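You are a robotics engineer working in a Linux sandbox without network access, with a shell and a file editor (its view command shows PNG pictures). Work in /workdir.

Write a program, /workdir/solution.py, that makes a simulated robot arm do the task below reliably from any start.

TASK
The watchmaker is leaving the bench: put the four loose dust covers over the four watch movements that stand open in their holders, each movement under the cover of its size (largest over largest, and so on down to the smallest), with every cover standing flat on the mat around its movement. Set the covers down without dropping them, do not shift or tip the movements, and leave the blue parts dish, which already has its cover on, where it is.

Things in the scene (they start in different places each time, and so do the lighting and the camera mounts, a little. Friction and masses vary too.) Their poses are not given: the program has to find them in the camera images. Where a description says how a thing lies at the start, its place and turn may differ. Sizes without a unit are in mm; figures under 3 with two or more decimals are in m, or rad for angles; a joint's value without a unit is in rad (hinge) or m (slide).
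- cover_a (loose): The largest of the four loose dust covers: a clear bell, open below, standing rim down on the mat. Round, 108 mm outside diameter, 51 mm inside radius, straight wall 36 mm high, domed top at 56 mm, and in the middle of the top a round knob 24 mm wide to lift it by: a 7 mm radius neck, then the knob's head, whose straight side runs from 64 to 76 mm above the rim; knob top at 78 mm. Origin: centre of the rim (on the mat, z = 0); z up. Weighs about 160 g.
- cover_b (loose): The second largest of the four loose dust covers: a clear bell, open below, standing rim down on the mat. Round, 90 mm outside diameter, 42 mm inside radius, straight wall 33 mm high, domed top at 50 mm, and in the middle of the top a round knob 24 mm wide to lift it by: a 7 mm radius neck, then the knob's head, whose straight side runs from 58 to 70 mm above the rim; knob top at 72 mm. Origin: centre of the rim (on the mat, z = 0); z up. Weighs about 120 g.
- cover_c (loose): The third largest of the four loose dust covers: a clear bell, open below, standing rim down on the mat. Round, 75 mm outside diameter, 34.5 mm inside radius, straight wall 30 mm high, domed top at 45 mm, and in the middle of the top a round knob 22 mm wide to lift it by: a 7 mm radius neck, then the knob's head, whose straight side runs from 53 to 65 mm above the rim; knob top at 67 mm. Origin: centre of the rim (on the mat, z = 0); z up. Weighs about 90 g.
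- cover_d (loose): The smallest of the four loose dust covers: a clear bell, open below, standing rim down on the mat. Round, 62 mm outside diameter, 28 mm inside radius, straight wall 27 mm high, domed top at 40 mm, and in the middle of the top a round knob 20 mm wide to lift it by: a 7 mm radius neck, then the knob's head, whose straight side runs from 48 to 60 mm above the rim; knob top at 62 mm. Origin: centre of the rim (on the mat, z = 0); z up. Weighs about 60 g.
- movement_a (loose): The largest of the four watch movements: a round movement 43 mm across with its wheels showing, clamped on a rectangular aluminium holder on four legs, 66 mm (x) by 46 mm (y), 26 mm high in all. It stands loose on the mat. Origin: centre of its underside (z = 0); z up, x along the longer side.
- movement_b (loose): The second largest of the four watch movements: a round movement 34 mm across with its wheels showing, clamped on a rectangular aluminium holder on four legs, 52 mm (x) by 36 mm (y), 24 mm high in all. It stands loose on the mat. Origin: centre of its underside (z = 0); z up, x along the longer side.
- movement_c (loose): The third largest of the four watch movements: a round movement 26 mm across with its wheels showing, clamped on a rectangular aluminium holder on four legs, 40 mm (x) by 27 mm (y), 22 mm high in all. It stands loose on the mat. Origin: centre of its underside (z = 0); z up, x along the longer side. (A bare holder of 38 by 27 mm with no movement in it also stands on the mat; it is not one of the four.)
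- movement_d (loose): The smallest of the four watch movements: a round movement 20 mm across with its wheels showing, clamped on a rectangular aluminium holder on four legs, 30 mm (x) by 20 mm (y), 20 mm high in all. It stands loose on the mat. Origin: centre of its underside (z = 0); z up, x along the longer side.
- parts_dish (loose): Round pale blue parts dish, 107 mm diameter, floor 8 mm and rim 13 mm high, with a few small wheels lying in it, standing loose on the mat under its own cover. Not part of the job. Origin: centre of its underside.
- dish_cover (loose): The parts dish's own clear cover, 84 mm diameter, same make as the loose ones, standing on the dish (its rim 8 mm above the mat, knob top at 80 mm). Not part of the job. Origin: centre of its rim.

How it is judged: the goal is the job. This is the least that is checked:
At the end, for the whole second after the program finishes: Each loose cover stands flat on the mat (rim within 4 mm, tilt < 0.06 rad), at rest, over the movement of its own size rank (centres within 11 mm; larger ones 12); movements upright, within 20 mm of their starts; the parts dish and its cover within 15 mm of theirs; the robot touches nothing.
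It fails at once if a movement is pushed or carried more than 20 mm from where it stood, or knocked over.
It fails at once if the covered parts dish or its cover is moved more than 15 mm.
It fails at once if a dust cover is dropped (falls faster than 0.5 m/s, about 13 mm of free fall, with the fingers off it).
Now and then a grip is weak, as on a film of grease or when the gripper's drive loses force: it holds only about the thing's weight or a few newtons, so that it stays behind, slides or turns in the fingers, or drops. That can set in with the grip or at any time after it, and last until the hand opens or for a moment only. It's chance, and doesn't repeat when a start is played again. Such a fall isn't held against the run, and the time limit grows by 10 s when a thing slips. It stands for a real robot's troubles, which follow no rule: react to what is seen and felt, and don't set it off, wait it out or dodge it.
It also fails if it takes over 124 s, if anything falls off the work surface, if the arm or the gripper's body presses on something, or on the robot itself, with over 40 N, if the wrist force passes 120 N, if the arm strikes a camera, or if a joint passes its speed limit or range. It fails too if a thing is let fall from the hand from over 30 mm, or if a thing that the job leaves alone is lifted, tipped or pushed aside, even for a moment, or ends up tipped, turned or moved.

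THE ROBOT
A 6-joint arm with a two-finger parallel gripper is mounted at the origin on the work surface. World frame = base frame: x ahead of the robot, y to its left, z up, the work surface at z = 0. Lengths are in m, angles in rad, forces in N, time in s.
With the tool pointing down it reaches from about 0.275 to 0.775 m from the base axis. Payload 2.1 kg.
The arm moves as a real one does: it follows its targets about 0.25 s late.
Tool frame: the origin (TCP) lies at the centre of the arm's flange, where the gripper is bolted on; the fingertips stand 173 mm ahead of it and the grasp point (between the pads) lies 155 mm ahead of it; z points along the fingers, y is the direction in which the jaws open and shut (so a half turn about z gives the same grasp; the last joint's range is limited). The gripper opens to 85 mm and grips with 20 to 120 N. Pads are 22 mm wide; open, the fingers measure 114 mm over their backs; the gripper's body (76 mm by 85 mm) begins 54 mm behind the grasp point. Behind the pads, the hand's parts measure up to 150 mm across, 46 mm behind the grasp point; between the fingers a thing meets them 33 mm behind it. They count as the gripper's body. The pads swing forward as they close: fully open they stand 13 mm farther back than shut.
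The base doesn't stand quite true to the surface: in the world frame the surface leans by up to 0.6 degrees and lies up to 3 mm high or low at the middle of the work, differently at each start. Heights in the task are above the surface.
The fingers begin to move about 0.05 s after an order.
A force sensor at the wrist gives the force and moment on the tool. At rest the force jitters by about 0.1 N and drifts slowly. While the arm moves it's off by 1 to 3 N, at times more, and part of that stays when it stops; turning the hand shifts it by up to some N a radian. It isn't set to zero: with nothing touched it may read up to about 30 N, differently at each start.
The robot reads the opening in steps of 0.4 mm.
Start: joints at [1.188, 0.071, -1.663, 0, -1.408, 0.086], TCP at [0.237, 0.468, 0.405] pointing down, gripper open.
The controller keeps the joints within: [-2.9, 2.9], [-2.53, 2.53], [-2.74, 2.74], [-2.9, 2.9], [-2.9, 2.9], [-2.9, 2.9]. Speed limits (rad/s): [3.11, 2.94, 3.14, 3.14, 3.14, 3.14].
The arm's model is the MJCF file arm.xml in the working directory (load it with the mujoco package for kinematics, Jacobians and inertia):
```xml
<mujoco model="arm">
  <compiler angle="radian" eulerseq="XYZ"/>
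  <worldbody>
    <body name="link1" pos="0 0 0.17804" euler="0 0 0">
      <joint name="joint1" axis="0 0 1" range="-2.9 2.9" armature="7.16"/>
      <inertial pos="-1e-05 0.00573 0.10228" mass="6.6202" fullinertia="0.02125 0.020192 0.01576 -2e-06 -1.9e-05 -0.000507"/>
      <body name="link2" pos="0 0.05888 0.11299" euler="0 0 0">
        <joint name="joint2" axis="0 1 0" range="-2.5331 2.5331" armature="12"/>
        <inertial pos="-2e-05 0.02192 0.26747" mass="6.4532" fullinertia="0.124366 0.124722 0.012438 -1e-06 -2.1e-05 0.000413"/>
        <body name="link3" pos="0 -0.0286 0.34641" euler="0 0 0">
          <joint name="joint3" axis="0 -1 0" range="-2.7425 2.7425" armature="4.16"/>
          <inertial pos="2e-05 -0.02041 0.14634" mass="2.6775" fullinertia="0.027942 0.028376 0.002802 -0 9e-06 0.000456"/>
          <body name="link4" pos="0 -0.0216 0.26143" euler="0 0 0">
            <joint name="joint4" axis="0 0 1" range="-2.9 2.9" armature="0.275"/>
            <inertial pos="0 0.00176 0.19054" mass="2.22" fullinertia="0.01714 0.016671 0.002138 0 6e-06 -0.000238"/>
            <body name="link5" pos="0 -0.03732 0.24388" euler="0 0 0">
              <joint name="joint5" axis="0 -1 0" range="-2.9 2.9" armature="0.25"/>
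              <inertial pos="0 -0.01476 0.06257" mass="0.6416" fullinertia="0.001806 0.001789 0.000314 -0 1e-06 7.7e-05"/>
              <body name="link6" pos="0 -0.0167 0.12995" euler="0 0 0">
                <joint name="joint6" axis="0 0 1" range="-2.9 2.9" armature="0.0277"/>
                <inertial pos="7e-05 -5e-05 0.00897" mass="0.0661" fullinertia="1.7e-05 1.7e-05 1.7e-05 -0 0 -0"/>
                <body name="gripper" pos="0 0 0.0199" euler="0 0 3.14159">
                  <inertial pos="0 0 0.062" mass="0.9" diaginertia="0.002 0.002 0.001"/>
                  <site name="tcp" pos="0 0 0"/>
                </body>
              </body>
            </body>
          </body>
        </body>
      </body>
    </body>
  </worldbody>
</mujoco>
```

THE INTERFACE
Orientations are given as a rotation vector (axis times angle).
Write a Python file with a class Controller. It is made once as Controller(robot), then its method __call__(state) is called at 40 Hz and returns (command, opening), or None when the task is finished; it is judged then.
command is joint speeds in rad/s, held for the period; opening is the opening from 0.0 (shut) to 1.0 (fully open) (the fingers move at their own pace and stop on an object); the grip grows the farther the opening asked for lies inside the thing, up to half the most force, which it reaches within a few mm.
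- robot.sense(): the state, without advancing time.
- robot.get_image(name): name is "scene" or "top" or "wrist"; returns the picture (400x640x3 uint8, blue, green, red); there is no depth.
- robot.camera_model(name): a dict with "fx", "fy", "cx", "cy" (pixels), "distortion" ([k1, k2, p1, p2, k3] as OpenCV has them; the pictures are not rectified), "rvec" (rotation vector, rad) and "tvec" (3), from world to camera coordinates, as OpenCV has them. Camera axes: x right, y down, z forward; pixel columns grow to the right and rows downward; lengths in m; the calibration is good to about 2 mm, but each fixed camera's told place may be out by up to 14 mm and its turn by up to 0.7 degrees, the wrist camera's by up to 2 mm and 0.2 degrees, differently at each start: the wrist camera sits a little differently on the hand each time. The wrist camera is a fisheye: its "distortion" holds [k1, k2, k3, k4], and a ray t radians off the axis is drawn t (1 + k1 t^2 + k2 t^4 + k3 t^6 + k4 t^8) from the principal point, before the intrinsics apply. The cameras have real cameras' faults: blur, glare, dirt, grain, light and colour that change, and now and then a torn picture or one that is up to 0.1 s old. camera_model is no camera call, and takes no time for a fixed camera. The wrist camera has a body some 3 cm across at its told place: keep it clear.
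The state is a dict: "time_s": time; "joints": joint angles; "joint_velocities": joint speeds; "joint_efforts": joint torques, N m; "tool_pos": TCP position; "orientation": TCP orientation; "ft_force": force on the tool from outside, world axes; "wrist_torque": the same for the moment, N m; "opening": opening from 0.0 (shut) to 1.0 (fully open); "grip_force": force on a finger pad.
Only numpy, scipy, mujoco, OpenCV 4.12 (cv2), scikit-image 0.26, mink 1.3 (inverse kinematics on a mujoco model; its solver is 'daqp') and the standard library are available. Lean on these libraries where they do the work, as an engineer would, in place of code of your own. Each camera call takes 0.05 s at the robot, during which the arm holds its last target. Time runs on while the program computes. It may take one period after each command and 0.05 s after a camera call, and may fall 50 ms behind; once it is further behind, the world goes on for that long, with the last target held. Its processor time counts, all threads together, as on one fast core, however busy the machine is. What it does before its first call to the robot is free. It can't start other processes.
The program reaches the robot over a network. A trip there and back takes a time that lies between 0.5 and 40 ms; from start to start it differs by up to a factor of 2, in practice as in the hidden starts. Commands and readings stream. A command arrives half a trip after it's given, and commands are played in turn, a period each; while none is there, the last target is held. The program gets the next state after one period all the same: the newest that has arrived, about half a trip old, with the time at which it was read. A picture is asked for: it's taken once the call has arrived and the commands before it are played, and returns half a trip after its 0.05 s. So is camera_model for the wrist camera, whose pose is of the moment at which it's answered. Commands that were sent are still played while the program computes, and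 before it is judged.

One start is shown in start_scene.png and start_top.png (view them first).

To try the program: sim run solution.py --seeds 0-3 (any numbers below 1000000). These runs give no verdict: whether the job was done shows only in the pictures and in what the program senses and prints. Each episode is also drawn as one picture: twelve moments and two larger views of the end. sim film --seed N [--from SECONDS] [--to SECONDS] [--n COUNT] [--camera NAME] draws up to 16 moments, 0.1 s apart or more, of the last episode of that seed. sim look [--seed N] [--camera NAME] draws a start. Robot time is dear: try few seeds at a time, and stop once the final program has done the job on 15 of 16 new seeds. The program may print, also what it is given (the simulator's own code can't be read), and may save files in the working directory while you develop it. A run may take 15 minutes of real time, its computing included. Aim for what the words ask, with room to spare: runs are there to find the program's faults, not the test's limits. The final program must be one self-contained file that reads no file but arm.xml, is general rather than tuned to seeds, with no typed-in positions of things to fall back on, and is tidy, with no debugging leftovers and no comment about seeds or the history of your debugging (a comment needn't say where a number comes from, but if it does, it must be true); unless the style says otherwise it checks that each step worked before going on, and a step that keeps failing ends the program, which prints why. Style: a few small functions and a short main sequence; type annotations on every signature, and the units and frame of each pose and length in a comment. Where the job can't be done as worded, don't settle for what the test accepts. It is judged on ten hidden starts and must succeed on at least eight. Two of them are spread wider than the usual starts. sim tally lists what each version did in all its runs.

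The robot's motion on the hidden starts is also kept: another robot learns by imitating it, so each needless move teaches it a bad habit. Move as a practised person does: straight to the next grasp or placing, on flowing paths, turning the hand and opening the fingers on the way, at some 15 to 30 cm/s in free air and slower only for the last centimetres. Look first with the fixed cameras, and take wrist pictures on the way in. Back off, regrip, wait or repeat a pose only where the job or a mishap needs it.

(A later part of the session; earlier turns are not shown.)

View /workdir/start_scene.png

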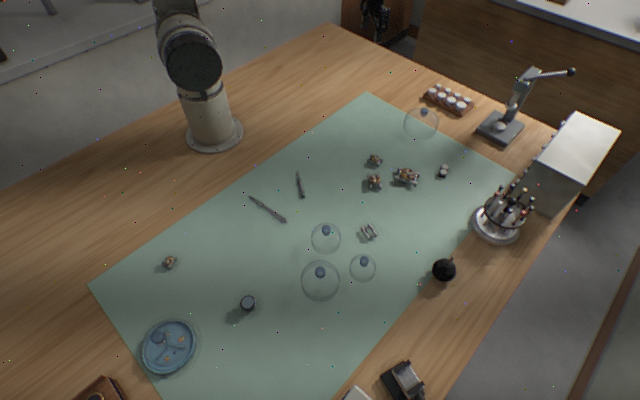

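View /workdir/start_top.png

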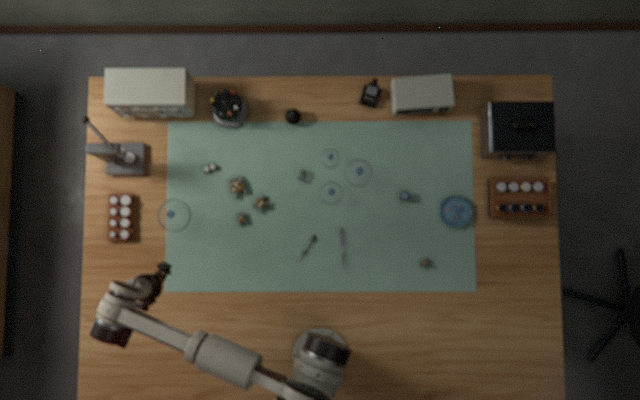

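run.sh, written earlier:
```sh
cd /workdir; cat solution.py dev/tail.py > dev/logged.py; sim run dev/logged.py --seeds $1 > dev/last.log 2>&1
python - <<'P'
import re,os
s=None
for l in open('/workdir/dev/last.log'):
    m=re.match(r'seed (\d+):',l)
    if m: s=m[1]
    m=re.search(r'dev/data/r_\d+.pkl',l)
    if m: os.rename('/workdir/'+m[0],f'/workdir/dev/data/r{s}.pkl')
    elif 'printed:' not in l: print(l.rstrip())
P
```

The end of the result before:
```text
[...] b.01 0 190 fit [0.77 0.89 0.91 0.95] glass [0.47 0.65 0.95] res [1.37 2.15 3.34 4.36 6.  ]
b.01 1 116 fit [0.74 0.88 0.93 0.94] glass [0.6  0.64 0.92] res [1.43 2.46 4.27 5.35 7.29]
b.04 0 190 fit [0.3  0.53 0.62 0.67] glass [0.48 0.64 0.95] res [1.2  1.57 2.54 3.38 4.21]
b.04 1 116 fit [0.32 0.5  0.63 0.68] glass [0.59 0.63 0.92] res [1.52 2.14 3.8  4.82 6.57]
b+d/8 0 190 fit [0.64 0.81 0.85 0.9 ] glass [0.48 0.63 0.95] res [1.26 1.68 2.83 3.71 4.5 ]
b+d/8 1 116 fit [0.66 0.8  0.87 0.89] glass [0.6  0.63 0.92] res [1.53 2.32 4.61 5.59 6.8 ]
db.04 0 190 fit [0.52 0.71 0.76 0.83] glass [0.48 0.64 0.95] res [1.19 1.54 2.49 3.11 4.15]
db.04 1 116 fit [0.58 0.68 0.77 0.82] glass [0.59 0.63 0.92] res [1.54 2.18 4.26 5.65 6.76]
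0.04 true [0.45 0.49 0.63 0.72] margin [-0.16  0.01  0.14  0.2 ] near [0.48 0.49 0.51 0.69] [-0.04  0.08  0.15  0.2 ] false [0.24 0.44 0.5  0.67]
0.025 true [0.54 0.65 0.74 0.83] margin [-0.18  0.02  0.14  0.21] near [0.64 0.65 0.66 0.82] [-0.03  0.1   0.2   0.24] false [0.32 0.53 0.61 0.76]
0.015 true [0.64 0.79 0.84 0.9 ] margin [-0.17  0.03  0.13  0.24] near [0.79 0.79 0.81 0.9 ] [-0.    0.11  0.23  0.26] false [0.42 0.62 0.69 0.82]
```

```bash
cd /workdir && sed -n 1,480p solution.py
```

```bash
cd /workdir && sed -n 481,1000p solution.py; cat dev/run.sh; cat dev/replay.py; cat dev/k.py
```

```text
"""Put each of four dust covers over the watch movement of its size.

The fixed cameras find and rank the things; wrist pictures taken on the way refine them.
Units are m, rad, s and N. Points are in the world frame unless a comment says otherwise.
A thing's position is the centre of its underside. Rank 0 is the largest size, 3 the smallest.
"""
from collections import deque
from dataclasses import dataclass, field
from functools import partial
from itertools import permutations
from typing import Any, Callable, Generator, Iterator

import cv2
import mujoco
import numpy as np
from numpy.lib.stride_tricks import sliding_window_view
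from scipy.interpolate import CubicHermiteSpline
from scipy.linalg import block_diag
from scipy.ndimage import binary_erosion, maximum_filter, median_filter
from scipy.optimize import linear_sum_assignment
from scipy.spatial.distance import cdist
from scipy.spatial.transform import Rotation
from skimage.feature import peak_local_max

Array = np.ndarray
Command = tuple[Array, float]  # joint speeds (rad/s), opening (0..1)
Steps = Iterator[Command]
Goal = Callable[[], Array]  # gives the latest estimate of a point

# Sizes by rank, m; heights are above the thing's underside.
COVER_RADIUS = np.array([54, 45, 37.5, 31]) / 1000
WALL_TOP = np.array([36, 33, 30, 27]) / 1000
DOME_TOP = np.array([56, 50, 45, 40]) / 1000
KNOB_RADIUS = np.array([12, 12, 11, 10]) / 1000
KNOB_TOP = np.array([78, 72, 67, 62]) / 1000
DISC_RADIUS = np.array([21.5, 17, 13, 10]) / 1000
MOVEMENT_TOP = np.array([26, 24, 22, 20]) / 1000
DISH_RADIUS, DISH_RIM, DISH_TOP = 0.0535, 0.013, 0.080
HOLDER_HALF = np.array([[33, 23], [26, 18], [20, 13.5], [15, 10]]) / 1000  # length and width
WALL_THICKNESS = 0.003
TOLERANCE = 0.011  # m between the centres of a cover and its movement

# Colour channels, as weights on the logarithms of blue, green and red.
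DARK = np.float32([-1, -1, -1]) / 3
BLUE = np.float32([1, -0.6, -0.4])
DARK_BLUE = BLUE + DARK / 3
YELLOW = -BLUE
RED = np.float32([0, -1, 1])
BRASS_AMOUNT = np.array([0.24, 0.15, 0.088, 0.045])  # mean YELLOW + RED around a movement, by rank

# The area in front of the robot that the fixed cameras search: centre and half size, m.
AREA_CENTRE, AREA_HALF = np.array([0.49, 0.0]), np.array([0.32, 0.62])
AREA_STEP = 0.0025  # m per pixel of its plan
REACH = (0.27, 0.80)  # m from the base axis
CLUTTER_GRID = 0.002 * (np.indices((81, 81)).T - 40)  # x, y from a movement's centre, m
CLUTTER_REACH = np.linalg.norm(CLUTTER_GRID, axis=2)

PERIOD = 0.025  # s
PICTURE_AGE = 0.05  # s from taking a picture to the first reading after it
FINGERTIP = 0.173  # m along the tool's z
FULL_OPENING, READY_OPENING = 0.085, 0.050  # m between the pads
SQUEEZE = 0.003  # m by which the opening asked for lies inside the knob
SPEED = 0.28  # m/s in free air
RAMP = 0.55  # s to reach that speed
BLEND = 0.30  # s by which successive strokes overlap
TRAVEL_HEIGHT = 0.105  # m, empty fingertips above the mat
HOVER_HEIGHT = 0.040  # m, rim above the mat at the last picture
CARRY_HEIGHT = 0.055  # m, rim above the mat where nothing tall is in the way
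CREEP_SPEED = 0.010  # m/s, feeling for the mat
CONTACT_FORCE = 5.0  # N
FIRM_GRIP = 12.0  # N
SEATED = 0.005  # m: a rim that stops higher than this, on one side, has met something
MOST_SLIDE = 0.014  # m that a knob can slide down between the pads and still be held
ATTEMPTS = 6  # per cover


class Mishap(Exception):
    """A step did not work; it may be tried again."""


class Stuck(Exception):
    """The job cannot go on."""


# ---------------------------------------------------------------- pictures

@dataclass
class View:
    """A picture and the camera that took it."""
    image: Array  # logarithm of blue, green and red
    lens: dict[str, Any]
    rotation: Array  # world to camera
    eye: Array  # the camera's position
    fisheye: bool = False
    warp: Array = field(default_factory=lambda: np.eye(2, 3))  # affine correction of world x, y

    def project(self, points: Array) -> Array:
        """Pixels (n, 2) at which points (n, 3) are drawn."""
        points = np.c_[points[:, :2] @ self.warp[:, :2].T + self.warp[:, 2], points[:, 2]]
        local = (points - self.eye) @ self.rotation.T  # camera frame
        local[:, 2] = np.maximum(local[:, 2], 1e-3)
        lens, zero = self.lens, np.zeros(3)
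        matrix = np.array([[lens["fx"], 0, lens["cx"]], [0, lens["fy"], lens["cy"]], [0, 0, 1]])
        project = cv2.fisheye.projectPoints if self.fisheye else cv2.projectPoints
        return project(local[None], zero, zero, matrix, lens["distortion"])[0].reshape(-1, 2)

    def plan(self, centre: Array, z: float, half: Array | float, step: float) -> Array:
        """The picture redrawn on the level plane at z: x along rows, y down columns, `step` m a pixel."""
        count = np.broadcast_to(np.ceil(np.divide(half, 8 * step) - 1e-6).astype(int), 2)
        x, y = np.meshgrid(*[centre[i] + 8 * step * np.arange(-count[i], count[i] + 1) for i in (0, 1)])
        coarse = self.project(np.c_[x.ravel(), y.ravel(), np.full(x.size, z)]).reshape(*x.shape, 2)
        pixels = cv2.warpAffine(coarse.astype("f4"), 8 * np.eye(2, 3), tuple(16 * count + 1))
        return cv2.remap(self.image, pixels, None, cv2.INTER_LINEAR, borderMode=cv2.BORDER_REPLICATE)


def log_colours(picture: Array) -> Array:
    """In logarithms, contrasts do not depend on the strength or colour of the light."""
    return np.log(picture.astype("f4") + 8)


def blur(plan: Array, sigma: float) -> Array:
    return cv2.GaussianBlur(plan, (0, 0), sigma)


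def camera_pose(model: dict[str, Any]) -> tuple[Array, Array]:
    """World-to-camera rotation and camera position."""
    rotation = Rotation.from_rotvec(model["rvec"]).as_matrix()
    return rotation, -rotation.T @ model["tvec"]


# Round things are described as stacks of circles: rows of (radius, height above the underside), m.

def glass_shape(rank: int) -> Array:
    angle = np.radians([0, 20, 40, 60])
    heights = WALL_TOP[rank] + (DOME_TOP[rank] - WALL_TOP[rank]) * np.sin(angle)
    return np.r_[[[COVER_RADIUS[rank], 0]], np.c_[COVER_RADIUS[rank] * np.cos(angle), heights]]


def knob_shape(rank: int) -> Array:
    return np.c_[np.full(2, KNOB_RADIUS[rank]), KNOB_TOP[rank] - np.array([0.002, 0.014])]


def disc_shape(rank: int) -> Array:
    return np.c_[np.full(2, DISC_RADIUS[rank]), MOVEMENT_TOP[rank] - np.array([0.003, 0.006])]


DISH_SHAPE = np.array([[DISH_RADIUS, DISH_RIM], [DISH_RADIUS - 0.002, 0.002]])
ANGLES = np.linspace(0, 2 * np.pi, 48, endpoint=False)
NORMALS = np.c_[np.cos(ANGLES), np.sin(ANGLES)].astype("f4")


def outline(shape: Array, eye: Array, z: float) -> Array:
    """A shape's silhouette on the plane at z, one point per normal; all relative to its underside."""
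    scale = ((eye[2] - z) / (eye[2] - shape[:, 1]))[:, None, None]
    points = eye[:2] * (1 - scale) + shape[:, 0, None, None] * scale * NORMALS
    return points[(points * NORMALS).sum(2).argmax(0), np.arange(len(NORMALS))]


def match_outlines(view: View, position: Array, shapes: list[Array], channel: Array, contrast: float,
                   search: float, step: float, pinned: Array = np.zeros(2)) -> tuple[Array, Array]:
    """For each shape, the best score (-1..1) within `search` of `position`, and its x, y offset.

    Offsets in the direction `pinned` count against a match.
    """
    z = float(np.mean([shape[:, 1].mean() for shape in shapes]))
    outlines = [outline(shape, view.eye - position, z) for shape in shapes]
    span = int(np.ceil(search / step))
    half = np.abs(outlines).max() + (span + 2) * step
    plan = blur(view.plan(position, position[2] + z, half, step) @ channel, 1.3)
    slope = np.dstack([cv2.Sobel(plan, -1, 1, 0), cv2.Sobel(plan, -1, 0, 1)]) / 8
    slope /= np.sqrt((slope ** 2).sum(2, keepdims=True) + contrast ** 2)
    windows = sliding_window_view(slope, (2 * span + 1, 2 * span + 1), axis=(0, 1))
    grid = (np.indices((2 * span + 1, 2 * span + 1)).T - span) * step  # x, y of each trial offset
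    scores, offsets = [], []
    for points in outlines:
        column, row = (np.rint(points / step).astype(int) + len(plan) // 2 - span).T
        score = -np.einsum("kcij,kc->ij", windows[row, column], NORMALS) / len(NORMALS)
        score -= (grid @ pinned / 0.005) ** 2
        near_best = np.abs(grid - grid.reshape(-1, 2)[score.argmax()]).max(2) < 3.5 * step
        weight = np.maximum(score - score.max() + 0.1, 0) * near_best
        scores.append(score.max())
        offsets.append(np.tensordot(weight, grid) / weight.sum())
    return np.array(scores), np.array(offsets)


def glass_scores(view: View, position: Array, step: float) -> Array:
    """How well each size of cover fits the picture at `position`."""
    shapes = [glass_shape(rank) + [step, 0] for rank in range(4)]
    return match_outlines(view, position, shapes, DARK, 0.003, 4 * step, step)[0]


# ---------------------------------------------------------------- first look, with the fixed cameras

@dataclass
class Mean:
    """A running weighted mean that stays near zero while it has little to go on."""
    total: Array | float = 0.0
    weight: Array | float = 0.3

    def add(self, value: Array, weight: Array | float) -> None:
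        self.total, self.weight = self.total + weight * value, self.weight + weight

    def value(self) -> Array | float:
        return self.total / self.weight


@dataclass(eq=False)
class Thing:
    """The dish, or a candidate for a cover or a movement."""
    kind: str
    anchor: Array  # position before the corrections that Bench keeps
    votes: Array  # evidence for each rank, from the fixed cameras and from handling it
    rank: int = 0
    sightings: int = 0  # close wrist views since it last moved
    fits: Mean = field(default_factory=Mean)  # how well each rank fits its wrist views
    clutter: Mean = field(default_factory=Mean)  # evidence of other things around a movement, on CLUTTER_GRID
    bumps: list[Array] = field(default_factory=list)  # x, y where its cover's rim met something

    def __str__(self) -> str:
        return f"{self.kind} {'abcd'[self.rank]}"

    def evidence(self) -> Array:
        return self.votes + 25 * self.fits.value()

    def settle_rank(self) -> None:
        self.votes[self.rank] += 100


def fixed_views(robot: Any) -> list[View]:
    """The top and scene views, the second aligned with the first by the mat's edges."""
    views = []
    for name in ("top", "scene"):
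        model = robot.camera_model(name)
        pictures = np.median([robot.get_image(name) for _ in range(3)], 0).astype("u1")
        views.append(View(log_colours(cv2.medianBlur(pictures, 3)), model, *camera_pose(model)))
    scene, step = views[1], 0.004
    plans = [blur(view.plan(AREA_CENTRE, 0, AREA_HALF, step) @ RED, 2) for view in views]
    frame = View(np.pad(np.ones((380, 620), "f4"), 10), scene.lens, scene.rotation, scene.eye)
    seen = (frame.plan(AREA_CENTRE, 0, AREA_HALF, step) > 0.99).astype("u1")
    stop = (cv2.TERM_CRITERIA_COUNT | cv2.TERM_CRITERIA_EPS, 40, 1e-4)
    warp = cv2.findTransformECC(*plans, np.eye(2, 3, dtype="f4"), cv2.MOTION_AFFINE, stop, seen, 5)[1]
    corner = AREA_CENTRE - step * (np.array(seen.shape[::-1]) // 2)
    scene.warp = np.c_[warp[:, :2], corner + step * warp[:, 2] - warp[:, :2] @ corner]
    return views


def distances(point: Array, plan: Array) -> Array:
    """Distance from a point to each pixel of a plan of the area."""
    y, x = [AREA_STEP * (np.arange(size, dtype="f4") - size // 2) for size in plan.shape[:2]]
    return np.hypot(x + float(AREA_CENTRE[0] - point[0]), y[:, None] + float(AREA_CENTRE[1] - point[1]))


def foreground(view: View, z: float, dish: Array) -> tuple[Array, Array]:
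    """What differs from the bench in a plan of the area at z, and which pixels lie well inside the mat."""
    plan = view.plan(AREA_CENTRE, z, AREA_HALF, AREA_STEP)
    redness = np.median(plan @ RED, axis=0)
    columns = redness < np.median(redness) + 0.08
    strip = plan[:, columns]
    typical = np.median(strip, axis=1, keepdims=True)
    rows = binary_erosion(typical[:, 0] @ RED < np.median(redness) + 0.15, iterations=7)
    brass = rows[:, None] & ((strip - typical) @ RED > 0.1)
    strip = np.where((brass | (distances(dish, plan)[:, columns] < 0.07))[..., None], typical, strip)
    strip = np.pad(strip, ((0, 0), (45, 45), (0, 0)), "reflect").transpose(2, 0, 1)
    bench = median_filter(strip.ravel(), 91).reshape(strip.shape).transpose(1, 2, 0)[:, 45:-45]
    difference = np.zeros_like(plan)
    difference[:, columns] = plan[:, columns] - bench
    return difference, rows[:, None] & binary_erosion(columns, iterations=7)


def unrest(difference: Array, point: Array, radius: float) -> float:
    """How much a ring around a point differs from the bench: high on furniture and tools."""
    ring = np.abs(distances(point, difference) - radius) < 0.004
    return float(np.percentile(np.linalg.norm(difference[ring], axis=1), 65))


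def peaks(plan: Array, avoid: list[tuple[Array, float]]) -> list[tuple[tuple[int, int], Array]]:
    """Pixel and position of a plan's peaks, best first, within reach and outside each (position, radius)."""
    found = []
    for pixel in peak_local_max(plan, min_distance=6, exclude_border=12, num_peaks=60):
        point = np.r_[AREA_CENTRE + AREA_STEP * (pixel - np.array(plan.shape) // 2)[::-1], 0]
        clear = all(np.linalg.norm(point - other) > radius for other, radius in avoid)
        if clear and REACH[0] < np.linalg.norm(point) < REACH[1]:
            found.append((tuple(pixel), point))
            avoid = avoid + [(point, 0.042)]
    return found


def find_covers(views: list[View], dish: Array) -> list[Thing]:
    """Blue spots at knob height, scored by the clear glass and its outline around them."""
    plans = [foreground(view, 0.063, dish)[0] for view in views]
    top, scene = [np.maximum(blur(plan @ BLUE, 2.5), 0) for plan in plans]
    covers = []
    for pixel, point in peaks(top * scene, [(dish, 0.075)])[:8]:
        fit = np.average([glass_scores(view, point, 0.0015) for view in views], 0, [1, 2])
        blueness = min(np.sqrt(top[pixel] * scene[pixel]) / 0.09, 1)
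        covers.append(Thing("cover", point, 10 * (fit + blueness - unrest(plans[0], point, 0.022) - 1.4)))
    return sorted(covers, key=lambda cover: -cover.votes.max())[:5]


def find_movements(views: list[View], dish: Array, covers: list[Thing]) -> list[Thing]:
    """Brass spots, ranked by their amount of brass; off the green mat, any lone spot is a candidate."""
    (top, on_mat), (scene, _) = [foreground(view, 0.02, dish) for view in views]
    window = cv2.getStructuringElement(cv2.MORPH_ELLIPSE, (27, 27)).astype("f4")
    amounts = [cv2.filter2D(plan @ (YELLOW + RED), -1, window / window.sum()) for plan in (top, scene)]
    amount = np.maximum(amounts[0], np.mean(amounts, 0)).clip(0.01)
    yellow = (0.65 * top + 0.35 * scene) @ YELLOW
    brass = maximum_filter(blur(yellow, 1.5), 9) / 0.14
    spots = np.minimum(*[blur(np.linalg.norm(plan, axis=2), 4) for plan in (top, scene)])
    taken = [(dish, 0.07)] + [(cover.anchor, 0.04) for cover in covers if cover.votes.max() > 2]
    movements = []
    for pixel, point in peaks(spots + 3 * blur(yellow, 3).clip(0), taken)[:20]:
        if on_mat[pixel]:
            misfit = np.log(amount[pixel] / BRASS_AMOUNT) / 0.3
            votes = 8 * min(brass[pixel], 1) - 4 - np.minimum(misfit ** 2 / 2, 4)
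        else:
            lone = min(spots[pixel] / 0.25, 1) - 2 * unrest(top, point, 0.045)
            votes = np.full(4, 6 * lone - 6 + 2 * min(brass[pixel], 1))
        movements.append(Thing("movement", point, votes))
    return sorted(movements, key=lambda movement: -movement.votes.max())[:7]


def survey(robot: Any) -> list[Thing]:
    """The dish, then the candidates for covers and movements."""
    views = fixed_views(robot)
    blueness = sum(view.plan(AREA_CENTRE, 0.01, AREA_HALF, AREA_STEP) @ BLUE for view in views)
    dish = peaks(blur(blueness, 10), [])[0][1]
    covers = find_covers(views, dish)
    return [Thing("dish", dish, np.zeros(4))] + covers + find_movements(views, dish, covers)


# ---------------------------------------------------------------- tracking, with the wrist camera

@dataclass
class Shot:
    """A wrist view and the hand's pose and motion when it was taken."""
    view: View
    tcp: Array
    axes: Array  # the tool's axes, as columns
    velocity: Array  # of the TCP, m/s
    spin: Array  # rad/s
    gap: float  # between the pads

    def mount_effect(self, point: Array) -> Array:
        """How a point's apparent x, y depend on the camera's shift and turn on the hand (tool frame)."""
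        ray = point - self.view.eye
        return -np.c_[np.eye(2), ray[:2] / -ray[2]] @ np.c_[self.axes, np.cross(self.axes.T, ray).T]

    def shows(self, points: Array) -> Array:
        """Which points (n, 3) lie in the picture and are not behind the hand."""
        eye, local = (self.view.eye - self.tcp) @ self.axes, (points - self.tcp) @ self.axes  # tool frame
        ray = local - eye
        at_tips = eye + ray * (FINGERTIP - eye[2]) / np.maximum(ray[:, 2:], 1e-3)
        behind, aside = 0.014 - at_tips[:, 0], np.abs(at_tips[:, 1])
        hidden = (behind > 0) & (aside < np.where(behind < 0.028, self.gap / 2 + 0.018, 0.06 + 2 * behind))
        hidden &= (aside > self.gap / 2 - 0.011) | (behind > 0.045)  # open fingers leave a view between them
        pixels = self.view.project(points)
        return ~hidden & ((pixels > 6) & (pixels < (634, 394))).all(1)


class Bench:
    """A Kalman filter over where the things are.

    Its state: the fixed cameras' shift (2) and stretch (4), the surface's height and lean (3), the wrist
    camera's shift (3) and turn (3) in the tool frame, the latest picture's age (1), each thing's offset (3).
    """
    MOUNT, AGE, CAMERA, OWN = slice(9, 15), 15, slice(9, 16), 16

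    def __init__(self, things: list[Thing]) -> None:
        self.things, self.dish = things, things[0]
        spread = [0.015] * 2 + [0.01] * 4 + [0.002, 0.006, 0.006] + [0.001] * 3 + [0.002] * 3 + [0.0]
        for thing in things:
            spread += [0.006 if thing.kind == "movement" else 0.003] * 2 + [0.0005]
        self.state, self.covariance = np.zeros(len(spread)), np.diag(np.square(spread))
        self.covers: list[Thing] = []  # by rank
        self.movements: list[Thing] = []  # by rank
        self.held: Thing | None = None
        self.assign()

    def assign(self) -> None:
        """Give each rank to the cover and the movement that the evidence favours."""
        for kind, ranked in (("cover", self.covers), ("movement", self.movements)):
            things = [thing for thing in self.things if thing.kind == kind]
            if len(things) < 4:
                raise Stuck(f"fewer than four {kind}s can be seen")
            chosen = linear_sum_assignment(np.array([thing.evidence() for thing in things]).T, maximize=True)[1]
            ranked[:] = [things[i] for i in chosen]
            for thing in things:
                thing.rank = ranked.index(thing) if thing in ranked else int(thing.evidence().argmax())

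    def jacobian(self, thing: Thing) -> Array:
        """How a thing's position depends on the state."""
        lever = thing.anchor[:2] - AREA_CENTRE
        jacobian = np.zeros((3, len(self.state)))
        jacobian[:2, :2] = np.eye(2)
        jacobian[:, 2:9] = block_diag(lever, lever, np.r_[1, lever])
        own = self.OWN + 3 * self.things.index(thing)
        jacobian[:, own:own + 3] = np.eye(3)
        return jacobian

    def position(self, thing: Thing) -> Array:
        return thing.anchor + self.jacobian(thing) @ self.state

    def spread(self, jacobian: Array) -> float:
        """The largest standard deviation of the quantities that depend on the state as given."""
        return float(np.sqrt(np.linalg.eigvalsh(jacobian @ self.covariance @ jacobian.T)[-1]))

    def standing(self) -> list[Thing]:
        """The covers that are not in the hand."""
        return [cover for cover in self.covers if cover is not self.held]

    def apart(self, first: Thing, second: Thing) -> float:
        return float(np.linalg.norm((self.position(first) - self.position(second))[:2]))

    def under_glass(self, movement: Thing) -> bool:
        return any(self.apart(cover, movement) < COVER_RADIUS[cover.rank] for cover in self.standing())

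    def forget(self, index: int, spread: float) -> None:
        self.state[index] = self.covariance[index] = self.covariance[:, index] = 0
        self.covariance[index, index] = spread ** 2

    def relocate(self, thing: Thing, xy: Array, spread: float, height_spread: float) -> None:
        """Note that a thing now stands on the surface near xy."""
        own = self.OWN + 3 * self.things.index(thing)
        for axis, value in enumerate((spread, spread, height_spread)):
            self.forget(own + axis, value)
        for _ in range(3):
            thing.anchor = thing.anchor + np.r_[xy - self.position(thing)[:2], 0]
        thing.sightings = 0

    def lose_held(self, xy: Array) -> None:
        """Note that the held cover fell near xy, where it may have struck a movement."""
        cover, self.held = self.held, None
        self.relocate(cover, xy, 0.015, 0.004)
        for movement in self.movements:
            if self.apart(cover, movement) < 0.12:
                self.relocate(movement, self.position(movement)[:2], 0.004, 0.0005)

    def update(self, jacobian: Array, surprise: Array, noise: float) -> bool:
        """Take in a measurement, unless it is implausible."""
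        spread = jacobian @ self.covariance @ jacobian.T + noise ** 2 * np.eye(len(surprise))
        if surprise @ np.linalg.solve(spread, surprise) > 20:
            return False
        gain = np.linalg.solve(spread, jacobian @ self.covariance).T
        self.state += gain @ surprise
        self.covariance -= gain @ spread @ gain.T
        return True

    def observe(self, shot: Shot) -> None:
        """Refine each thing that a wrist picture shows, nearest first."""
        self.forget(self.AGE, 0.03)
        for thing in sorted(self.things, key=lambda t: np.linalg.norm(self.position(t) - shot.view.eye)):
            if thing is not self.held and not (thing.kind == "movement" and self.under_glass(thing)):
                self.measure(thing, shot)
        self.assign()

    def measure(self, thing: Thing, shot: Shot) -> None:
        """Find one thing in a wrist picture; update its position and the evidence for its rank."""
        shape, position = landmark(thing), self.position(thing)
        centre = position + [0, 0, shape[:, 1].mean()]
        ray = centre - shot.view.eye
        distance, slope = np.linalg.norm(ray), ray[:2] / -ray[2]
        edge = centre + 0.8 * shape[0, 0] * np.c_[NORMALS[::6], np.zeros(8)]
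        if np.linalg.norm(slope) > 1.5 or distance > 0.55 or not shot.shows(edge).all():
            return
        slant = np.c_[np.eye(2), slope]  # from a displacement to its apparent x, y
        jacobian = slant @ self.jacobian(thing)
        jacobian[:, self.MOUNT] = shot.mount_effect(centre)
        jacobian[:, self.AGE] = slant @ (shot.velocity + np.cross(shot.spin, centre - shot.tcp))
        expected = position + np.r_[jacobian[:, self.CAMERA] @ self.state[self.CAMERA], 0]
        search = min(0.004 + 3 * self.spread(jacobian), 0.05)
        pixel = distance ** 2 / -ray[2] / shot.view.lens["fx"]  # m on the plane
        step = float(np.clip(0.7 * pixel, max(0.0005, search / 40), 0.0015))
        offset, fits = locate(thing, shot.view, expected, search, step)
        weight = min(0.0013 / pixel, 1) ** 4
        thing.fits.add(fits - 0.5, weight / 3 if offset is None else weight)
        if offset is None or thing not in self.covers + self.movements + [self.dish]:
            return
        if self.update(jacobian, offset, 0.0003 + 0.7 * pixel * np.sqrt(1 + slope @ slope)):
            thing.sightings += bool(pixel < 0.002)
            if thing.kind == "movement":
```

```text
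                note_clutter(thing, shot, expected + np.r_[offset, 0], weight / (0.3 + slope @ slope) ** 2)


def landmark(thing: Thing) -> Array:
    """The shape by which a thing is located."""
    if thing.kind == "dish":
        return DISH_SHAPE
    return knob_shape(thing.rank) if thing.kind == "cover" else disc_shape(thing.rank)


def locate(thing: Thing, view: View, expected: Array, search: float, step: float) -> tuple[Array | None, Array]:
    """A thing's apparent x, y offset from `expected` (None if it is not there) and each rank's fit."""
    if thing.kind == "movement":
        discs = [disc_shape(rank) for rank in range(4)]
        fits, offsets = match_outlines(view, expected, discs, YELLOW, 0.04, search, step)
        return offsets[thing.rank] if fits[thing.rank] > max(0.55, fits.max() - 0.1) else None, fits
    (score,), (offset,) = match_outlines(view, expected, [landmark(thing)], DARK_BLUE, 0.02, search, step)
    if thing.kind == "dish":
        return offset if score > 0.6 else None, np.zeros(4)
    fits = glass_scores(view, expected + np.r_[offset, 0], max(step, 0.001))
    return offset if score > 0.6 and fits[thing.rank] > 0.3 else None, fits


def note_clutter(movement: Thing, shot: Shot, apparent: Array, weight: float) -> None:
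    """Add a picture's evidence of grey or blue things on the green mat around a movement."""
    height = 0.013  # m, about that of the holders' rails
    plan = shot.view.plan(apparent, apparent[2] + height, 0.08, 0.002)
    coarse = CLUTTER_GRID[::4, ::4].reshape(-1, 2)
    shown = shot.shows(apparent + np.c_[coarse, np.full(len(coarse), height)]).reshape(21, 21)
    shown = cv2.resize(shown.astype("f4"), (81, 81)) > 0.99
    colours = plan[shown]
    plan -= np.median(colours[colours @ RED <= np.percentile(colours @ RED, 60)], axis=0)
    wood = maximum_filter((plan @ RED > 0.25) & (CLUTTER_REACH > DISC_RADIUS[movement.rank] + 0.009), 7)
    evidence = np.maximum(plan @ RED, plan @ BLUE - 0.12).clip(-0.05, 0.15)
    movement.clutter.add(evidence * ~wood, weight * shown)


def find_again(bench: Bench, cover: Thing, view: View) -> Array | None:
    """Search widely for a cover that has got away; returns its x, y."""
    others = [bench.position(thing)[:2] for thing in bench.covers + [bench.dish] if thing is not cover]
    best, best_fit = None, 0.0
    for shift in 0.04 * (np.indices((7, 7)).reshape(2, -1).T - 3):
        guess = bench.position(cover) + np.r_[shift, 0]
        offset, fits = locate(cover, view, guess, 0.022, 0.0012)
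        if offset is not None and fits[cover.rank] > best_fit and cdist([guess[:2] + offset], others).min() > 0.035:
            best, best_fit = guess[:2] + offset, fits[cover.rank]
    return best


def slip_in_hand(bench: Bench, shot: Shot, hang: float) -> Array | None:
    """How far the held cover's rim has moved (tool frame) from `hang` below the fingertips; None if unclear."""
    rank, position = bench.held.rank, shot.tcp + (FINGERTIP + hang) * shot.axes[:, 2]
    parts = ((knob_shape(rank), DARK_BLUE, 0.02, shot.axes[:2, 1]), (glass_shape(rank), DARK, 0.006, np.zeros(2)))
    seen, effect = [], np.zeros((2, len(bench.state)))  # apparent x, y (tool frame), and the state's effect on them
    for shape, channel, contrast, pinned in parts:
        (fit,), (offset,) = match_outlines(shot.view, position, [shape], channel, contrast, 0.013, 0.0006, pinned)
        if fit < 0.35:
            return None
        effect[:, bench.MOUNT] = shot.axes[:2, :2].T @ shot.mount_effect(position + [0, 0, shape[:, 1].mean()])
        seen.append(offset @ shot.axes[:2, :2] - effect @ bench.state)
    knob, glass = seen
    bench.update(effect[1:], glass[1:], 0.0006)  # the pads centre the cover, which calibrates the camera
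    eye = (shot.view.eye - shot.tcp) @ shot.axes  # tool frame
    knob_slope, rim_slope = eye[0] / (FINGERTIP + hang - eye[2] - np.array([KNOB_TOP[rank] - 0.008, 0]))
    slide = knob[0] / knob_slope if knob[0] > 0.002 else 0.0
    swing = glass[0] - slide * rim_slope
    swing = swing if abs(swing) > 0.0035 else 0.0
    return np.array([swing, 0, slide + abs(swing) * COVER_RADIUS[rank] / KNOB_TOP[rank]])


# ---------------------------------------------------------------- planning

def covered(bench: Bench, rank: int) -> bool:
    """Whether a cover stands around its movement."""
    return bench.apart(bench.covers[rank], bench.movements[rank]) < TOLERANCE - 0.001


def surroundings(movement: Thing) -> tuple[Array, Array]:
    """The corners of a movement's holder, and points on other things near it: x, y from its centre."""
    evidence = movement.clutter.value() + np.zeros_like(CLUTTER_REACH)
    half, beyond_rim = HOLDER_HALF[movement.rank], CLUTTER_REACH - COVER_RADIUS[movement.rank]
    own = beyond_rim < -0.007
    turns = Rotation.from_euler("z", np.arange(0, 180, 5), degrees=True).as_matrix()[:, :2, :2]
    turn = turns[np.argmax((np.abs(CLUTTER_GRID[own] @ turns) < half).all(2) @ evidence[own])]
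    corners = (half * [[1, 1], [1, -1], [-1, 1], [-1, -1]]) @ turn.T
    scale = 800  # grey levels per unit of evidence
    levels = (128 + scale * evidence * ~own).clip(0, 255).astype("u1")
    clutter = blur(levels.astype("f4") - cv2.medianBlur(levels, 31), 0.7) > scale * 0.028
    return corners, CLUTTER_GRID[clutter & ~own & (beyond_rim < 0.016)]


def landing(bench: Bench, rank: int) -> tuple[Array, float]:
    """Where to stand a cover, off centre if neighbours crowd it, and the gap that leaves to them."""
    movement, radius = bench.movements[rank], COVER_RADIUS[rank]
    centre = bench.position(movement)
    corners, clutter = surroundings(movement)
    discs = [(bench.position(bench.dish)[:2], DISH_RADIUS)] + [(centre[:2] + point, 0.0) for point in clutter]
    discs += [(bump, 0.0) for bump in movement.bumps if np.linalg.norm(bump - centre[:2]) > radius - 0.010]
    for other in set(range(4)) - {rank}:
        discs.append((bench.position(bench.covers[other])[:2], COVER_RADIUS[other]))
        if not covered(bench, other):  # its cover is still to come, and can give way too
            discs.append((bench.position(bench.movements[other])[:2], COVER_RADIUS[other] - 0.005))
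    points, sizes = map(np.array, zip(*discs))
    offsets = 0.0005 * (np.indices((37, 37)).reshape(2, -1).T - 18)
    distance = np.linalg.norm(offsets, axis=1)
    outside = (cdist(centre[:2] + offsets, points) - sizes).min(1) - radius
    inside = np.minimum(radius - WALL_THICKNESS - cdist(offsets, corners).max(1), TOLERANCE + 0.001 - distance)
    best = np.argmax(np.minimum(outside, inside).clip(max=0.006) - 0.02 * distance - (distance > 0.009))
    return centre + np.r_[offsets[best], 0], float(outside[best])


def next_rank(bench: Bench, ranks: list[int], hand: Array) -> int:
    """The first of the order with the least empty travel in which no cover is still in another's place."""
    covers, movements = [[bench.position(t)[:2] for t in things] for things in (bench.covers, bench.movements)]
    in_the_way = cdist(movements, covers) < COVER_RADIUS[:, None] + COVER_RADIUS + 0.012

    def cost(order: tuple[int, ...]) -> float:
        starts = [hand[:2]] + [movements[rank] for rank in order]
        travel = sum(np.linalg.norm(covers[rank] - start) for rank, start in zip(order, starts))
        return travel + sum(in_the_way[rank, order[i + 1:]].sum() for i, rank in enumerate(order))

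    return min(permutations(ranks), key=cost)[0]


def carry_height(bench: Bench, rank: int, start: Array, end: Array) -> float:
    """Height of the rim above the mat that clears everything on the straight way."""
    way = np.linspace(start[:2], end[:2], 100)
    tall = [(bench.dish, DISH_RADIUS, DISH_TOP)]
    tall += [(cover, COVER_RADIUS[cover.rank], KNOB_TOP[cover.rank]) for cover in bench.covers if cover.rank != rank]
    tops = [top for thing, radius, top in tall
            if np.linalg.norm(way - bench.position(thing)[:2], axis=1).min() < radius + COVER_RADIUS[rank] + 0.008]
    return max([CARRY_HEIGHT] + [top + 0.022 for top in tops])


# ---------------------------------------------------------------- the arm

@dataclass
class Stroke:
    """A smooth straight displacement; strokes that overlap in time add up to one flowing path."""
    shift: Array
    duration: float
    ramp: float  # s of speeding up, and of slowing down
    time: float = 0.0

    def progress(self) -> float:
        """The share of the displacement done so far."""
        def ramped(time: float) -> float:
            rising = np.clip(time, 0, self.ramp)
            return rising / 2 - self.ramp / (2 * np.pi) * np.sin(np.pi * rising / self.ramp) + max(time - self.ramp, 0)
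        cruise = self.duration - self.ramp
        return (ramped(self.time) - ramped(self.time - cruise)) / cruise


def tool_down(point: Array) -> Rotation:
    """The hand's orientation over a point: fingers down, camera on the side away from the base."""
    return Rotation.from_euler("xz", [np.pi, np.arctan2(point[1], point[0])])


def contact_point(wrench: Array, depth: float) -> Array:
    """x, y from the tool's axis to a contact `depth` below the TCP, from its force and moment."""
    return np.array([-depth * wrench[0] - wrench[4], wrench[3] - depth * wrench[1]]) / max(wrench[2], 1)


class Arm:
    """Moves the point between the fingertips, hand pointing down and turning with the base."""

    def __init__(self, robot: Any) -> None:
        self.model = mujoco.MjModel.from_xml_path("arm.xml")
        self.data = mujoco.MjData(self.model)
        self.robot, self.history = robot, deque(maxlen=24)
        self.sense(robot.sense())
        self.joints = np.array(self.state["joints"])  # target
        self.end = self.tip  # where the strokes under way will leave the fingertips
        self.strokes: list[Stroke] = []
        self.opening = FULL_OPENING  # target, m
        self.lens = robot.camera_model("wrist")
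        rotation, eye = camera_pose(self.lens)
        self.mount = rotation @ self.axes, (eye - self.state["tool_pos"]) @ self.axes  # the camera in the tool frame

    def sense(self, state: dict[str, Any]) -> None:
        self.state = state
        self.history.append(state)
        self.axes = Rotation.from_rotvec(state["orientation"]).as_matrix()
        self.tip = state["tool_pos"] + FINGERTIP * self.axes[:, 2]
        self.wrench = np.r_[state["ft_force"], state["wrist_torque"]]
        self.gap = state["opening"] * FULL_OPENING  # m between the pads

    def grips(self) -> bool:
        return self.state["grip_force"] > FIRM_GRIP

    def kinematics(self, joints: Array) -> tuple[Array, Array, Array]:
        """The TCP's position, axes and Jacobian."""
        self.data.qpos[:] = joints
        mujoco.mj_kinematics(self.model, self.data)
        mujoco.mj_comPos(self.model, self.data)
        jacobian = np.zeros((6, 6))
        mujoco.mj_jacSite(self.model, self.data, jacobian[:3], jacobian[3:], 0)
        return self.data.site_xpos[0].copy(), self.data.site_xmat[0].reshape(3, 3).copy(), jacobian

    def move_by(self, shift: Array, duration: float | None = None, ramp: float = RAMP) -> Stroke:
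        """Begin a stroke; without a duration, at the free-air speed."""
        duration = duration or RAMP + np.linalg.norm(shift) / SPEED
        self.strokes.append(Stroke(np.array(shift), duration, min(ramp, duration / 2)))
        self.end = self.end + shift
        return self.strokes[-1]

    def move_over(self, point: Array, duration: float | None = None) -> Stroke:
        return self.move_by(np.r_[point[:2] - self.end[:2], 0], duration)

    def move_to_height(self, z: float, duration: float | None = None) -> Stroke:
        return self.move_by(np.r_[0, 0, z - self.end[2]], duration)

    def target(self) -> Array:
        return self.end - sum(stroke.shift * (1 - stroke.progress()) for stroke in self.strokes)

    def halt(self) -> None:
        """Drop the strokes under way, and take back any target that lies below the fingertips."""
        self.end, self.strokes = self.target(), []
        self.move_to_height(max(self.end[2], self.tip[2] + 0.0008), 2 * PERIOD)

    def step(self) -> Command:
        """Advance the strokes by one period."""
        for stroke in self.strokes:
            stroke.time += PERIOD
        self.strokes = [stroke for stroke in self.strokes if stroke.time < stroke.duration]
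        target = self.target() + [0, 0, FINGERTIP]
        wanted = tool_down(target)
        joints = self.joints.copy()
        for _ in range(2):
            tcp, axes, jacobian = self.kinematics(joints)
            error = np.r_[target - tcp, (wanted * Rotation.from_matrix(axes).inv()).as_rotvec()]
            joints += np.linalg.solve(jacobian.T @ jacobian + 1e-5 * np.eye(6), jacobian.T @ error)
        speeds = (joints - self.joints) / PERIOD
        speeds /= max(1, np.abs(speeds).max() / 2)
        self.joints = self.joints + speeds * PERIOD
        return speeds, self.opening / FULL_OPENING

    def shoot(self) -> Shot:
        """Take a wrist picture."""
        picture = self.robot.get_image("wrist")
        self.sense(self.robot.sense())
        times = np.array([state["time_s"] for state in self.history])
        joints = np.array([state["joints"] for state in self.history])
        rates = np.array([state["joint_velocities"] for state in self.history])
        unique = np.unique(times, return_index=True)[1]
        path = CubicHermiteSpline(times[unique], joints[unique], rates[unique])
        moment = times[-1] - PICTURE_AGE
        tcp, axes, jacobian = self.kinematics(path(moment))
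        twist = jacobian @ path(moment, 1)
        view = View(log_colours(picture), self.lens, self.mount[0] @ axes.T, tcp + axes @ self.mount[1], True)
        return Shot(view, tcp, axes, twist[:3], twist[3:], self.gap)


# ---------------------------------------------------------------- the job

class Controller:
    def __init__(self, robot: Any) -> None:
        cv2.setNumThreads(1)
        self.robot, self.arm = robot, Arm(robot)
        self.bench: Bench
        self.grip_height = 0.0  # z of the fingertips when they closed on the held cover
        self.slip = np.zeros(3)  # of its rim since then, tool frame
        self.steps = self.main()

    def __call__(self, state: dict[str, Any]) -> Command | None:
        self.arm.sense(state)
        try:
            return next(self.steps, None)
        except Stuck as reason:
            print(f"Stopped: {reason}.")
            return None

    def main(self) -> Steps:
        self.bench = Bench(survey(self.robot))
        self.look()
        attempts = [0] * 4
        while ranks := [rank for rank in range(4) if not covered(self.bench, rank)]:
            cover = self.bench.covers[next_rank(self.bench, ranks, self.arm.end)]
            attempts[cover.rank] += 1
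            if attempts[cover.rank] > ATTEMPTS:
                raise Stuck(f"{cover} failed {ATTEMPTS} times")
            try:
                yield from self.pick(cover)
                yield from self.place(cover)
            except Mishap as mishap:
                print(f"Mishap with {cover}: {mishap}.")
            yield from self.withdraw(cover)
        yield from self.wait(0.5)
        print("All four movements are covered.")

    def pick(self, cover: Thing) -> Steps:
        """Take a cover by its knob, with the fingertips just above the dome."""
        arm, bench = self.arm, self.bench
        arm.opening = READY_OPENING
        yield from self.approach(cover, partial(bench.position, cover), TRAVEL_HEIGHT, KNOB_TOP[cover.rank] + 0.008)
        base, knob = bench.position(cover), 2 * KNOB_RADIUS[cover.rank]
        touch = yield from self.descend(base[2] + DOME_TOP[cover.rank] + 0.0035, 0.6, 0.0)
        if touch is not None and arm.tip[2] > base[2] + KNOB_TOP[cover.rank] - 0.004:
            bench.relocate(cover, base[:2], 0.008, 0.004)
            raise Mishap("the fingers met something on the way down")
        arm.opening = knob - SQUEEZE
        yield from self.wait(1.0, arm.grips)
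        if not arm.grips() or arm.gap > knob + 0.003:
            bench.relocate(cover, base[:2], 0.005, 0.002)
            raise Mishap("the fingers got no firm hold of the knob")
        bench.held, self.grip_height, self.slip = cover, arm.tip[2], np.zeros(3)
        cover.settle_rank()

    def place(self, cover: Thing) -> Steps:
        """Carry the held cover to its movement and stand it on the mat around it."""
        bench, stops = self.bench, []
        for _ in range(4):
            movement = bench.movements[cover.rank]
            try:
                height = carry_height(bench, cover.rank, self.arm.end, self.set_down_point())
                yield from self.approach(movement, self.set_down_point, height, HOVER_HEIGHT)
                yield from self.seat(cover, movement, stops)
                return
            except Mishap as mishap:
                if not bench.held:
                    raise
                print(f"Mishap with {cover}: {mishap}.")
                bench.relocate(movement, bench.position(movement)[:2], 0.006, 0.001)
        raise Stuck(f"{cover} cannot be set down")

    def seat(self, cover: Thing, movement: Thing, stops: list[float]) -> Steps:
        """Lower the cover until it stands; `stops` collects the fingertips' z wherever the rim was held up."""
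        arm, bench, radius = self.arm, self.bench, COVER_RADIUS[cover.rank]
        floor = self.set_down_point()[2]
        touch = yield from self.descend(floor + 0.005, 0.8, 0.020)
        excess, rim = arm.tip[2] - floor, (arm.tip + arm.axes @ self.slip)[:2]
        lever = np.zeros(2) if touch is None else contact_point(touch, FINGERTIP + self.hang())
        one_sided = np.linalg.norm(lever) > 0.55 * radius
        as_before = excess < 0.009 and any(abs(arm.tip[2] - z) < 0.001 for z in stops)  # so it is the mat
        print("down", cover.rank, round(excess * 1000, 1), "offset", ((rim - bench.position(movement)[:2]) * 1000).round(1), "gap", round(landing(bench, cover.rank)[1] * 1000, 1), "lever", round(np.linalg.norm(lever) / radius, 2), "slip", (self.slip * 1000).round(1))
        if excess > (SEATED if one_sided and not as_before else MOST_SLIDE):
            stops.append(arm.tip[2])
            if one_sided:
                movement.bumps.append(rim + (radius - 0.001) * lever / np.linalg.norm(lever))
            raise Mishap("its rim met something above the mat")
        if touch is not None and not self.slip.any():
            bench.update((bench.jacobian(movement) - bench.jacobian(cover))[2:], np.array([excess]), 0.001)
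        bench.relocate(cover, rim, 0.003, 0.0005)
        bench.held = None
        movement.settle_rank()
        if touch is not None:
            yield from self.wait(0.1)  # the arm takes its weight off the cover

    def withdraw(self, cover: Thing) -> Steps:
        """Open, rise clear of the knobs and see where the cover stands."""
        arm, bench = self.arm, self.bench
        arm.opening = READY_OPENING
        yield from self.wait(1.0, lambda: arm.gap > 2 * KNOB_RADIUS[cover.rank] + 0.002)
        yield from self.follow(arm.move_to_height(max(arm.end[2], bench.position(cover)[2] + TRAVEL_HEIGHT)), 0.15)
        self.look()
        for rise in (0.0, 0.05, 0.08):
            if cover.sightings or cover not in bench.covers:
                return
            yield from self.follow(arm.move_by(np.array([0, 0, rise])))
            if (found := find_again(bench, cover, arm.shoot().view)) is not None:
                bench.relocate(cover, found, 0.004, 0.004)
                return
        raise Stuck(f"{cover} is lost")

    def hang(self) -> float:
        """From the fingertips down to the held cover's rim, as it was gripped."""
        return self.grip_height - self.bench.position(self.bench.held)[2]

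    def set_down_point(self) -> Array:
        """Where the fingertips will be when the held cover stands in its place."""
        point = landing(self.bench, self.bench.held.rank)[0]
        return point - tool_down(point).apply(self.slip + [0, 0, self.hang()])

    def approach(self, thing: Thing, goal: Goal, height: float, hover: float) -> Steps:
        """Travel at `height` above a goal and sink to `hover` above it, taking pictures on the way in."""
        arm, z = self.arm, goal()[2] + height
        if z > arm.end[2] + 0.01:
            yield from self.follow(arm.move_to_height(z), BLEND)
        stroke = arm.move_over(goal())
        arm.move_to_height(z, stroke.duration)
        for left in (0.95, BLEND):
            if stroke.duration > left + 0.3:
                yield from self.follow(stroke, left)
                self.correct(goal, left)
        yield from self.confirm(thing, goal, 0.008, 0)
        yield from self.follow(arm.move_to_height(goal()[2] + hover, 0.65 + (height - hover) / SPEED), 0.25)
        self.correct(goal, BLEND)
        yield from self.confirm(thing, goal, 0.003, 1)

    def confirm(self, thing: Thing, goal: Goal, doubt: float, sightings: int) -> Steps:
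        """Go on only once a thing's x, y are known within `doubt`; look again if need be."""
        for _ in range(6):
            if thing.sightings >= sightings and self.bench.spread(self.bench.jacobian(thing)[:2]) < doubt:
                return
            yield from self.wait(0.2)
            self.correct(goal, BLEND)
        raise Mishap(f"{thing} is not where it was expected")

    def correct(self, goal: Goal, duration: float) -> None:
        """Take a picture and bend the path towards the goal as it now appears."""
        self.look()
        point = goal()
        error = np.linalg.norm((point - self.arm.end)[:2])
        if error > 0.06:
            raise Mishap("a closer look changed the order of the sizes")
        self.arm.move_over(point, max(duration, 0.3 + error / 0.1))

    def descend(self, z: float, duration: float, creep: float) -> Generator[Command, None, Array | None]:
        """Sink to z, then slowly `creep` further, until something is felt; returns that force and moment."""
        arm = self.arm
        yield from self.wait(1.5, lambda: np.linalg.norm((arm.tip - arm.end)[:2]) < 0.006)
        rest = arm.wrench

        def felt() -> bool:
            return arm.wrench[2] - rest[2] > CONTACT_FORCE

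        arm.move_to_height(z, duration)
        yield from self.wait(duration - 0.35, felt)
        arm.move_by(np.array([0, 0, -creep]), 0.2 + creep / CREEP_SPEED, 0.2)
        yield from self.wait(3.0, lambda: felt() or np.linalg.norm(arm.tip - arm.end) < 0.004)
        if not felt():
            return None
        arm.halt()
        yield from self.wait(0.05)
        return arm.wrench - rest

    def look(self) -> None:
        """Take a wrist picture; update the things on the bench and the cover in the hand."""
        shot = self.arm.shoot()
        if self.bench.held and (slip := slip_in_hand(self.bench, shot, self.hang())) is not None:
            self.slip = slip
        self.bench.observe(shot)

    def follow(self, stroke: Stroke, left: float = 0.0) -> Steps:
        """Run until a stroke has `left` seconds to go."""
        yield from self.wait(stroke.duration - stroke.time - left)

    def wait(self, duration: float, until: Callable[[], bool] | None = None) -> Steps:
        """Let the strokes run, checking all the while that a held cover is still in the fingers."""
        arm = self.arm
        for _ in range(round(duration / PERIOD)):
            if until and until():
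                return
            yield arm.step()
            if self.bench.held and arm.state["grip_force"] < 0.3 and arm.gap < arm.opening + 0.001:
                arm.halt()
                self.bench.lose_held(arm.tip[:2])
                raise Mishap("it slipped from the fingers")
cd /workdir; cat solution.py dev/tail.py > dev/logged.py; sim run dev/logged.py --seeds $1 > dev/last.log 2>&1
python - <<'P'
import re,os
s=None
for l in open('/workdir/dev/last.log'):
    m=re.match(r'seed (\d+):',l)
    if m: s=m[1]
    m=re.search(r'dev/data/r_\d+.pkl',l)
    if m: os.rename('/workdir/'+m[0],f'/workdir/dev/data/r{s}.pkl')
    elif 'printed:' not in l: print(l.rstrip())
P
"""replay a log through the present solution's perception"""
import sys,pickle,numpy as np,cv2;sys.path.insert(0,'/workdir')
import solution as S
np.set_printoptions(precision=2,suppress=True,linewidth=180)
class R:
    def __init__(s,c): s.c=c;s.i=0
    def nx(s,k):
        x=s.c[s.i];s.i+=1
        if x[0]!=k: raise EOFError(f'diverged at {s.i}: {x[0]} vs {k}')
        return x[2]
    def sense(s): return s.nx('sense')
    def get_image(s,n): return s.nx('img')
    def camera_model(s,n): return s.nx('cam')
def replay(seed):
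    r=R(pickle.load(open(f'/workdir/dev/data/r{seed}.pkl','rb'))['calls']);c=S.Controller(r);replay.c=c
    try:
        while c(r.nx('tick')) is not None: pass
    except (EOFError,IndexError) as e: print(e)
    return c
if __name__=='__main__':
    loc=S.locate;obs=S.Bench.observe;ims=[];import time
    def locate(t,v,e,search,step,*a):
        o,f=loc(t,v,e,search,step,*a)
        print(f'   {t.kind:8s}{t.rank} d={np.linalg.norm(e-v.eye):.2f} search {search*1e3:.0f} step {step*1e3:.1f}',None if o is None else o*1e3,f,'abs',None if o is None else (e[:2]+o)*1e3);return o,f
    def observe(b,shot):
        print('t',replay.c.arm.state['time_s'],'tip',replay.c.arm.tip,'v',shot.velocity);t0=time.time();obs(b,shot)
        print('   -> age',b.state[12]*1e3,'plane',b.state[6:9]*1e3,'mount',b.state[9:12]*1e3,f'{(time.time()-t0)*1e3:.0f}ms')
        im=np.exp(shot.view.image)-8;im=np.clip(im*150/np.median(im[50:250,200:440]),0,255).astype('u1');cv2.putText(im,f"{replay.c.arm.state['time_s']:.1f}",(5,25),0,.8,(0,255,255),2);ims.append(im)
    S.locate=locate;S.Bench.observe=observe
    c=replay(sys.argv[1])
    a=int(sys.argv[2]) if len(sys.argv)>2 else 0
    ims=(ims[a:]+[ims[0]*0]*12)[:12]
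    cv2.imwrite('/workdir/m.png',np.vstack([np.hstack(ims[i:i+3]) for i in range(0,12,3)]))
# picture of each landing: last wrist view before touchdown, the view after, and the clutter map
from replay import *
import io,contextlib
rows=[]
for seed in sys.argv[1:]:
    shots=[];obs=S.Bench.observe
    def observe(b,shot):
        obs(b,shot);shots.append((shot,b.held))
    S.Bench.observe=observe
    with contextlib.redirect_stdout(io.StringIO()): c=replay(seed)
    S.Bench.observe=obs;b=c.bench;row=[[],[],[]]
    for r in range(4):
        m=b.movements[r];p=b.position(m)
        i=max([i for i,(s,h) in enumerate(shots) if h is b.covers[r]] or [0])
        def pl(sh):
            im=np.exp(sh.view.plan(p,p[2]+.003,.08,.000667))-8;return np.clip(im*160/np.median(im),0,255).astype('u1')[:240,:240].copy()
        a,d=pl(shots[i][0]),pl(shots[min(i+1,len(shots)-1)][0]);cv2.putText(a,f'{seed}{"abcd"[r]}',(3,18),0,.6,(0,0,255),2)
        k=cv2.cvtColor(cv2.resize(np.clip(100+1000*(m.clutter.value()+np.zeros((81,81))),0,255).astype('u1'),(240,240)),cv2.COLOR_GRAY2BGR)
        o=(b.position(b.covers[r])-p)*1500
        cv2.circle(k,(int(120+o[0]),int(120+o[1])),int(S.COVER_RADIUS[r]*1500),(0,0,255))
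        cs,pts=S.surroundings(m);k2=k.copy()
        for q in pts: cv2.circle(k2,tuple(int(v) for v in 120+q*1500),1,(0,255,255),-1)
        for q in cs: cv2.circle(k2,tuple(int(v) for v in 120+q*1500),3,(255,0,0),-1)
        row[0]+=[a,d];row[1]+=[k,k2]
        print(seed,r,'final offset',o/1.5,'fits',m.fits.value(),'votes',m.votes%100)
    rows+=[np.hstack(row[0]),np.hstack(row[1])]
cv2.imwrite('/workdir/m.png',np.vstack(rows))
```

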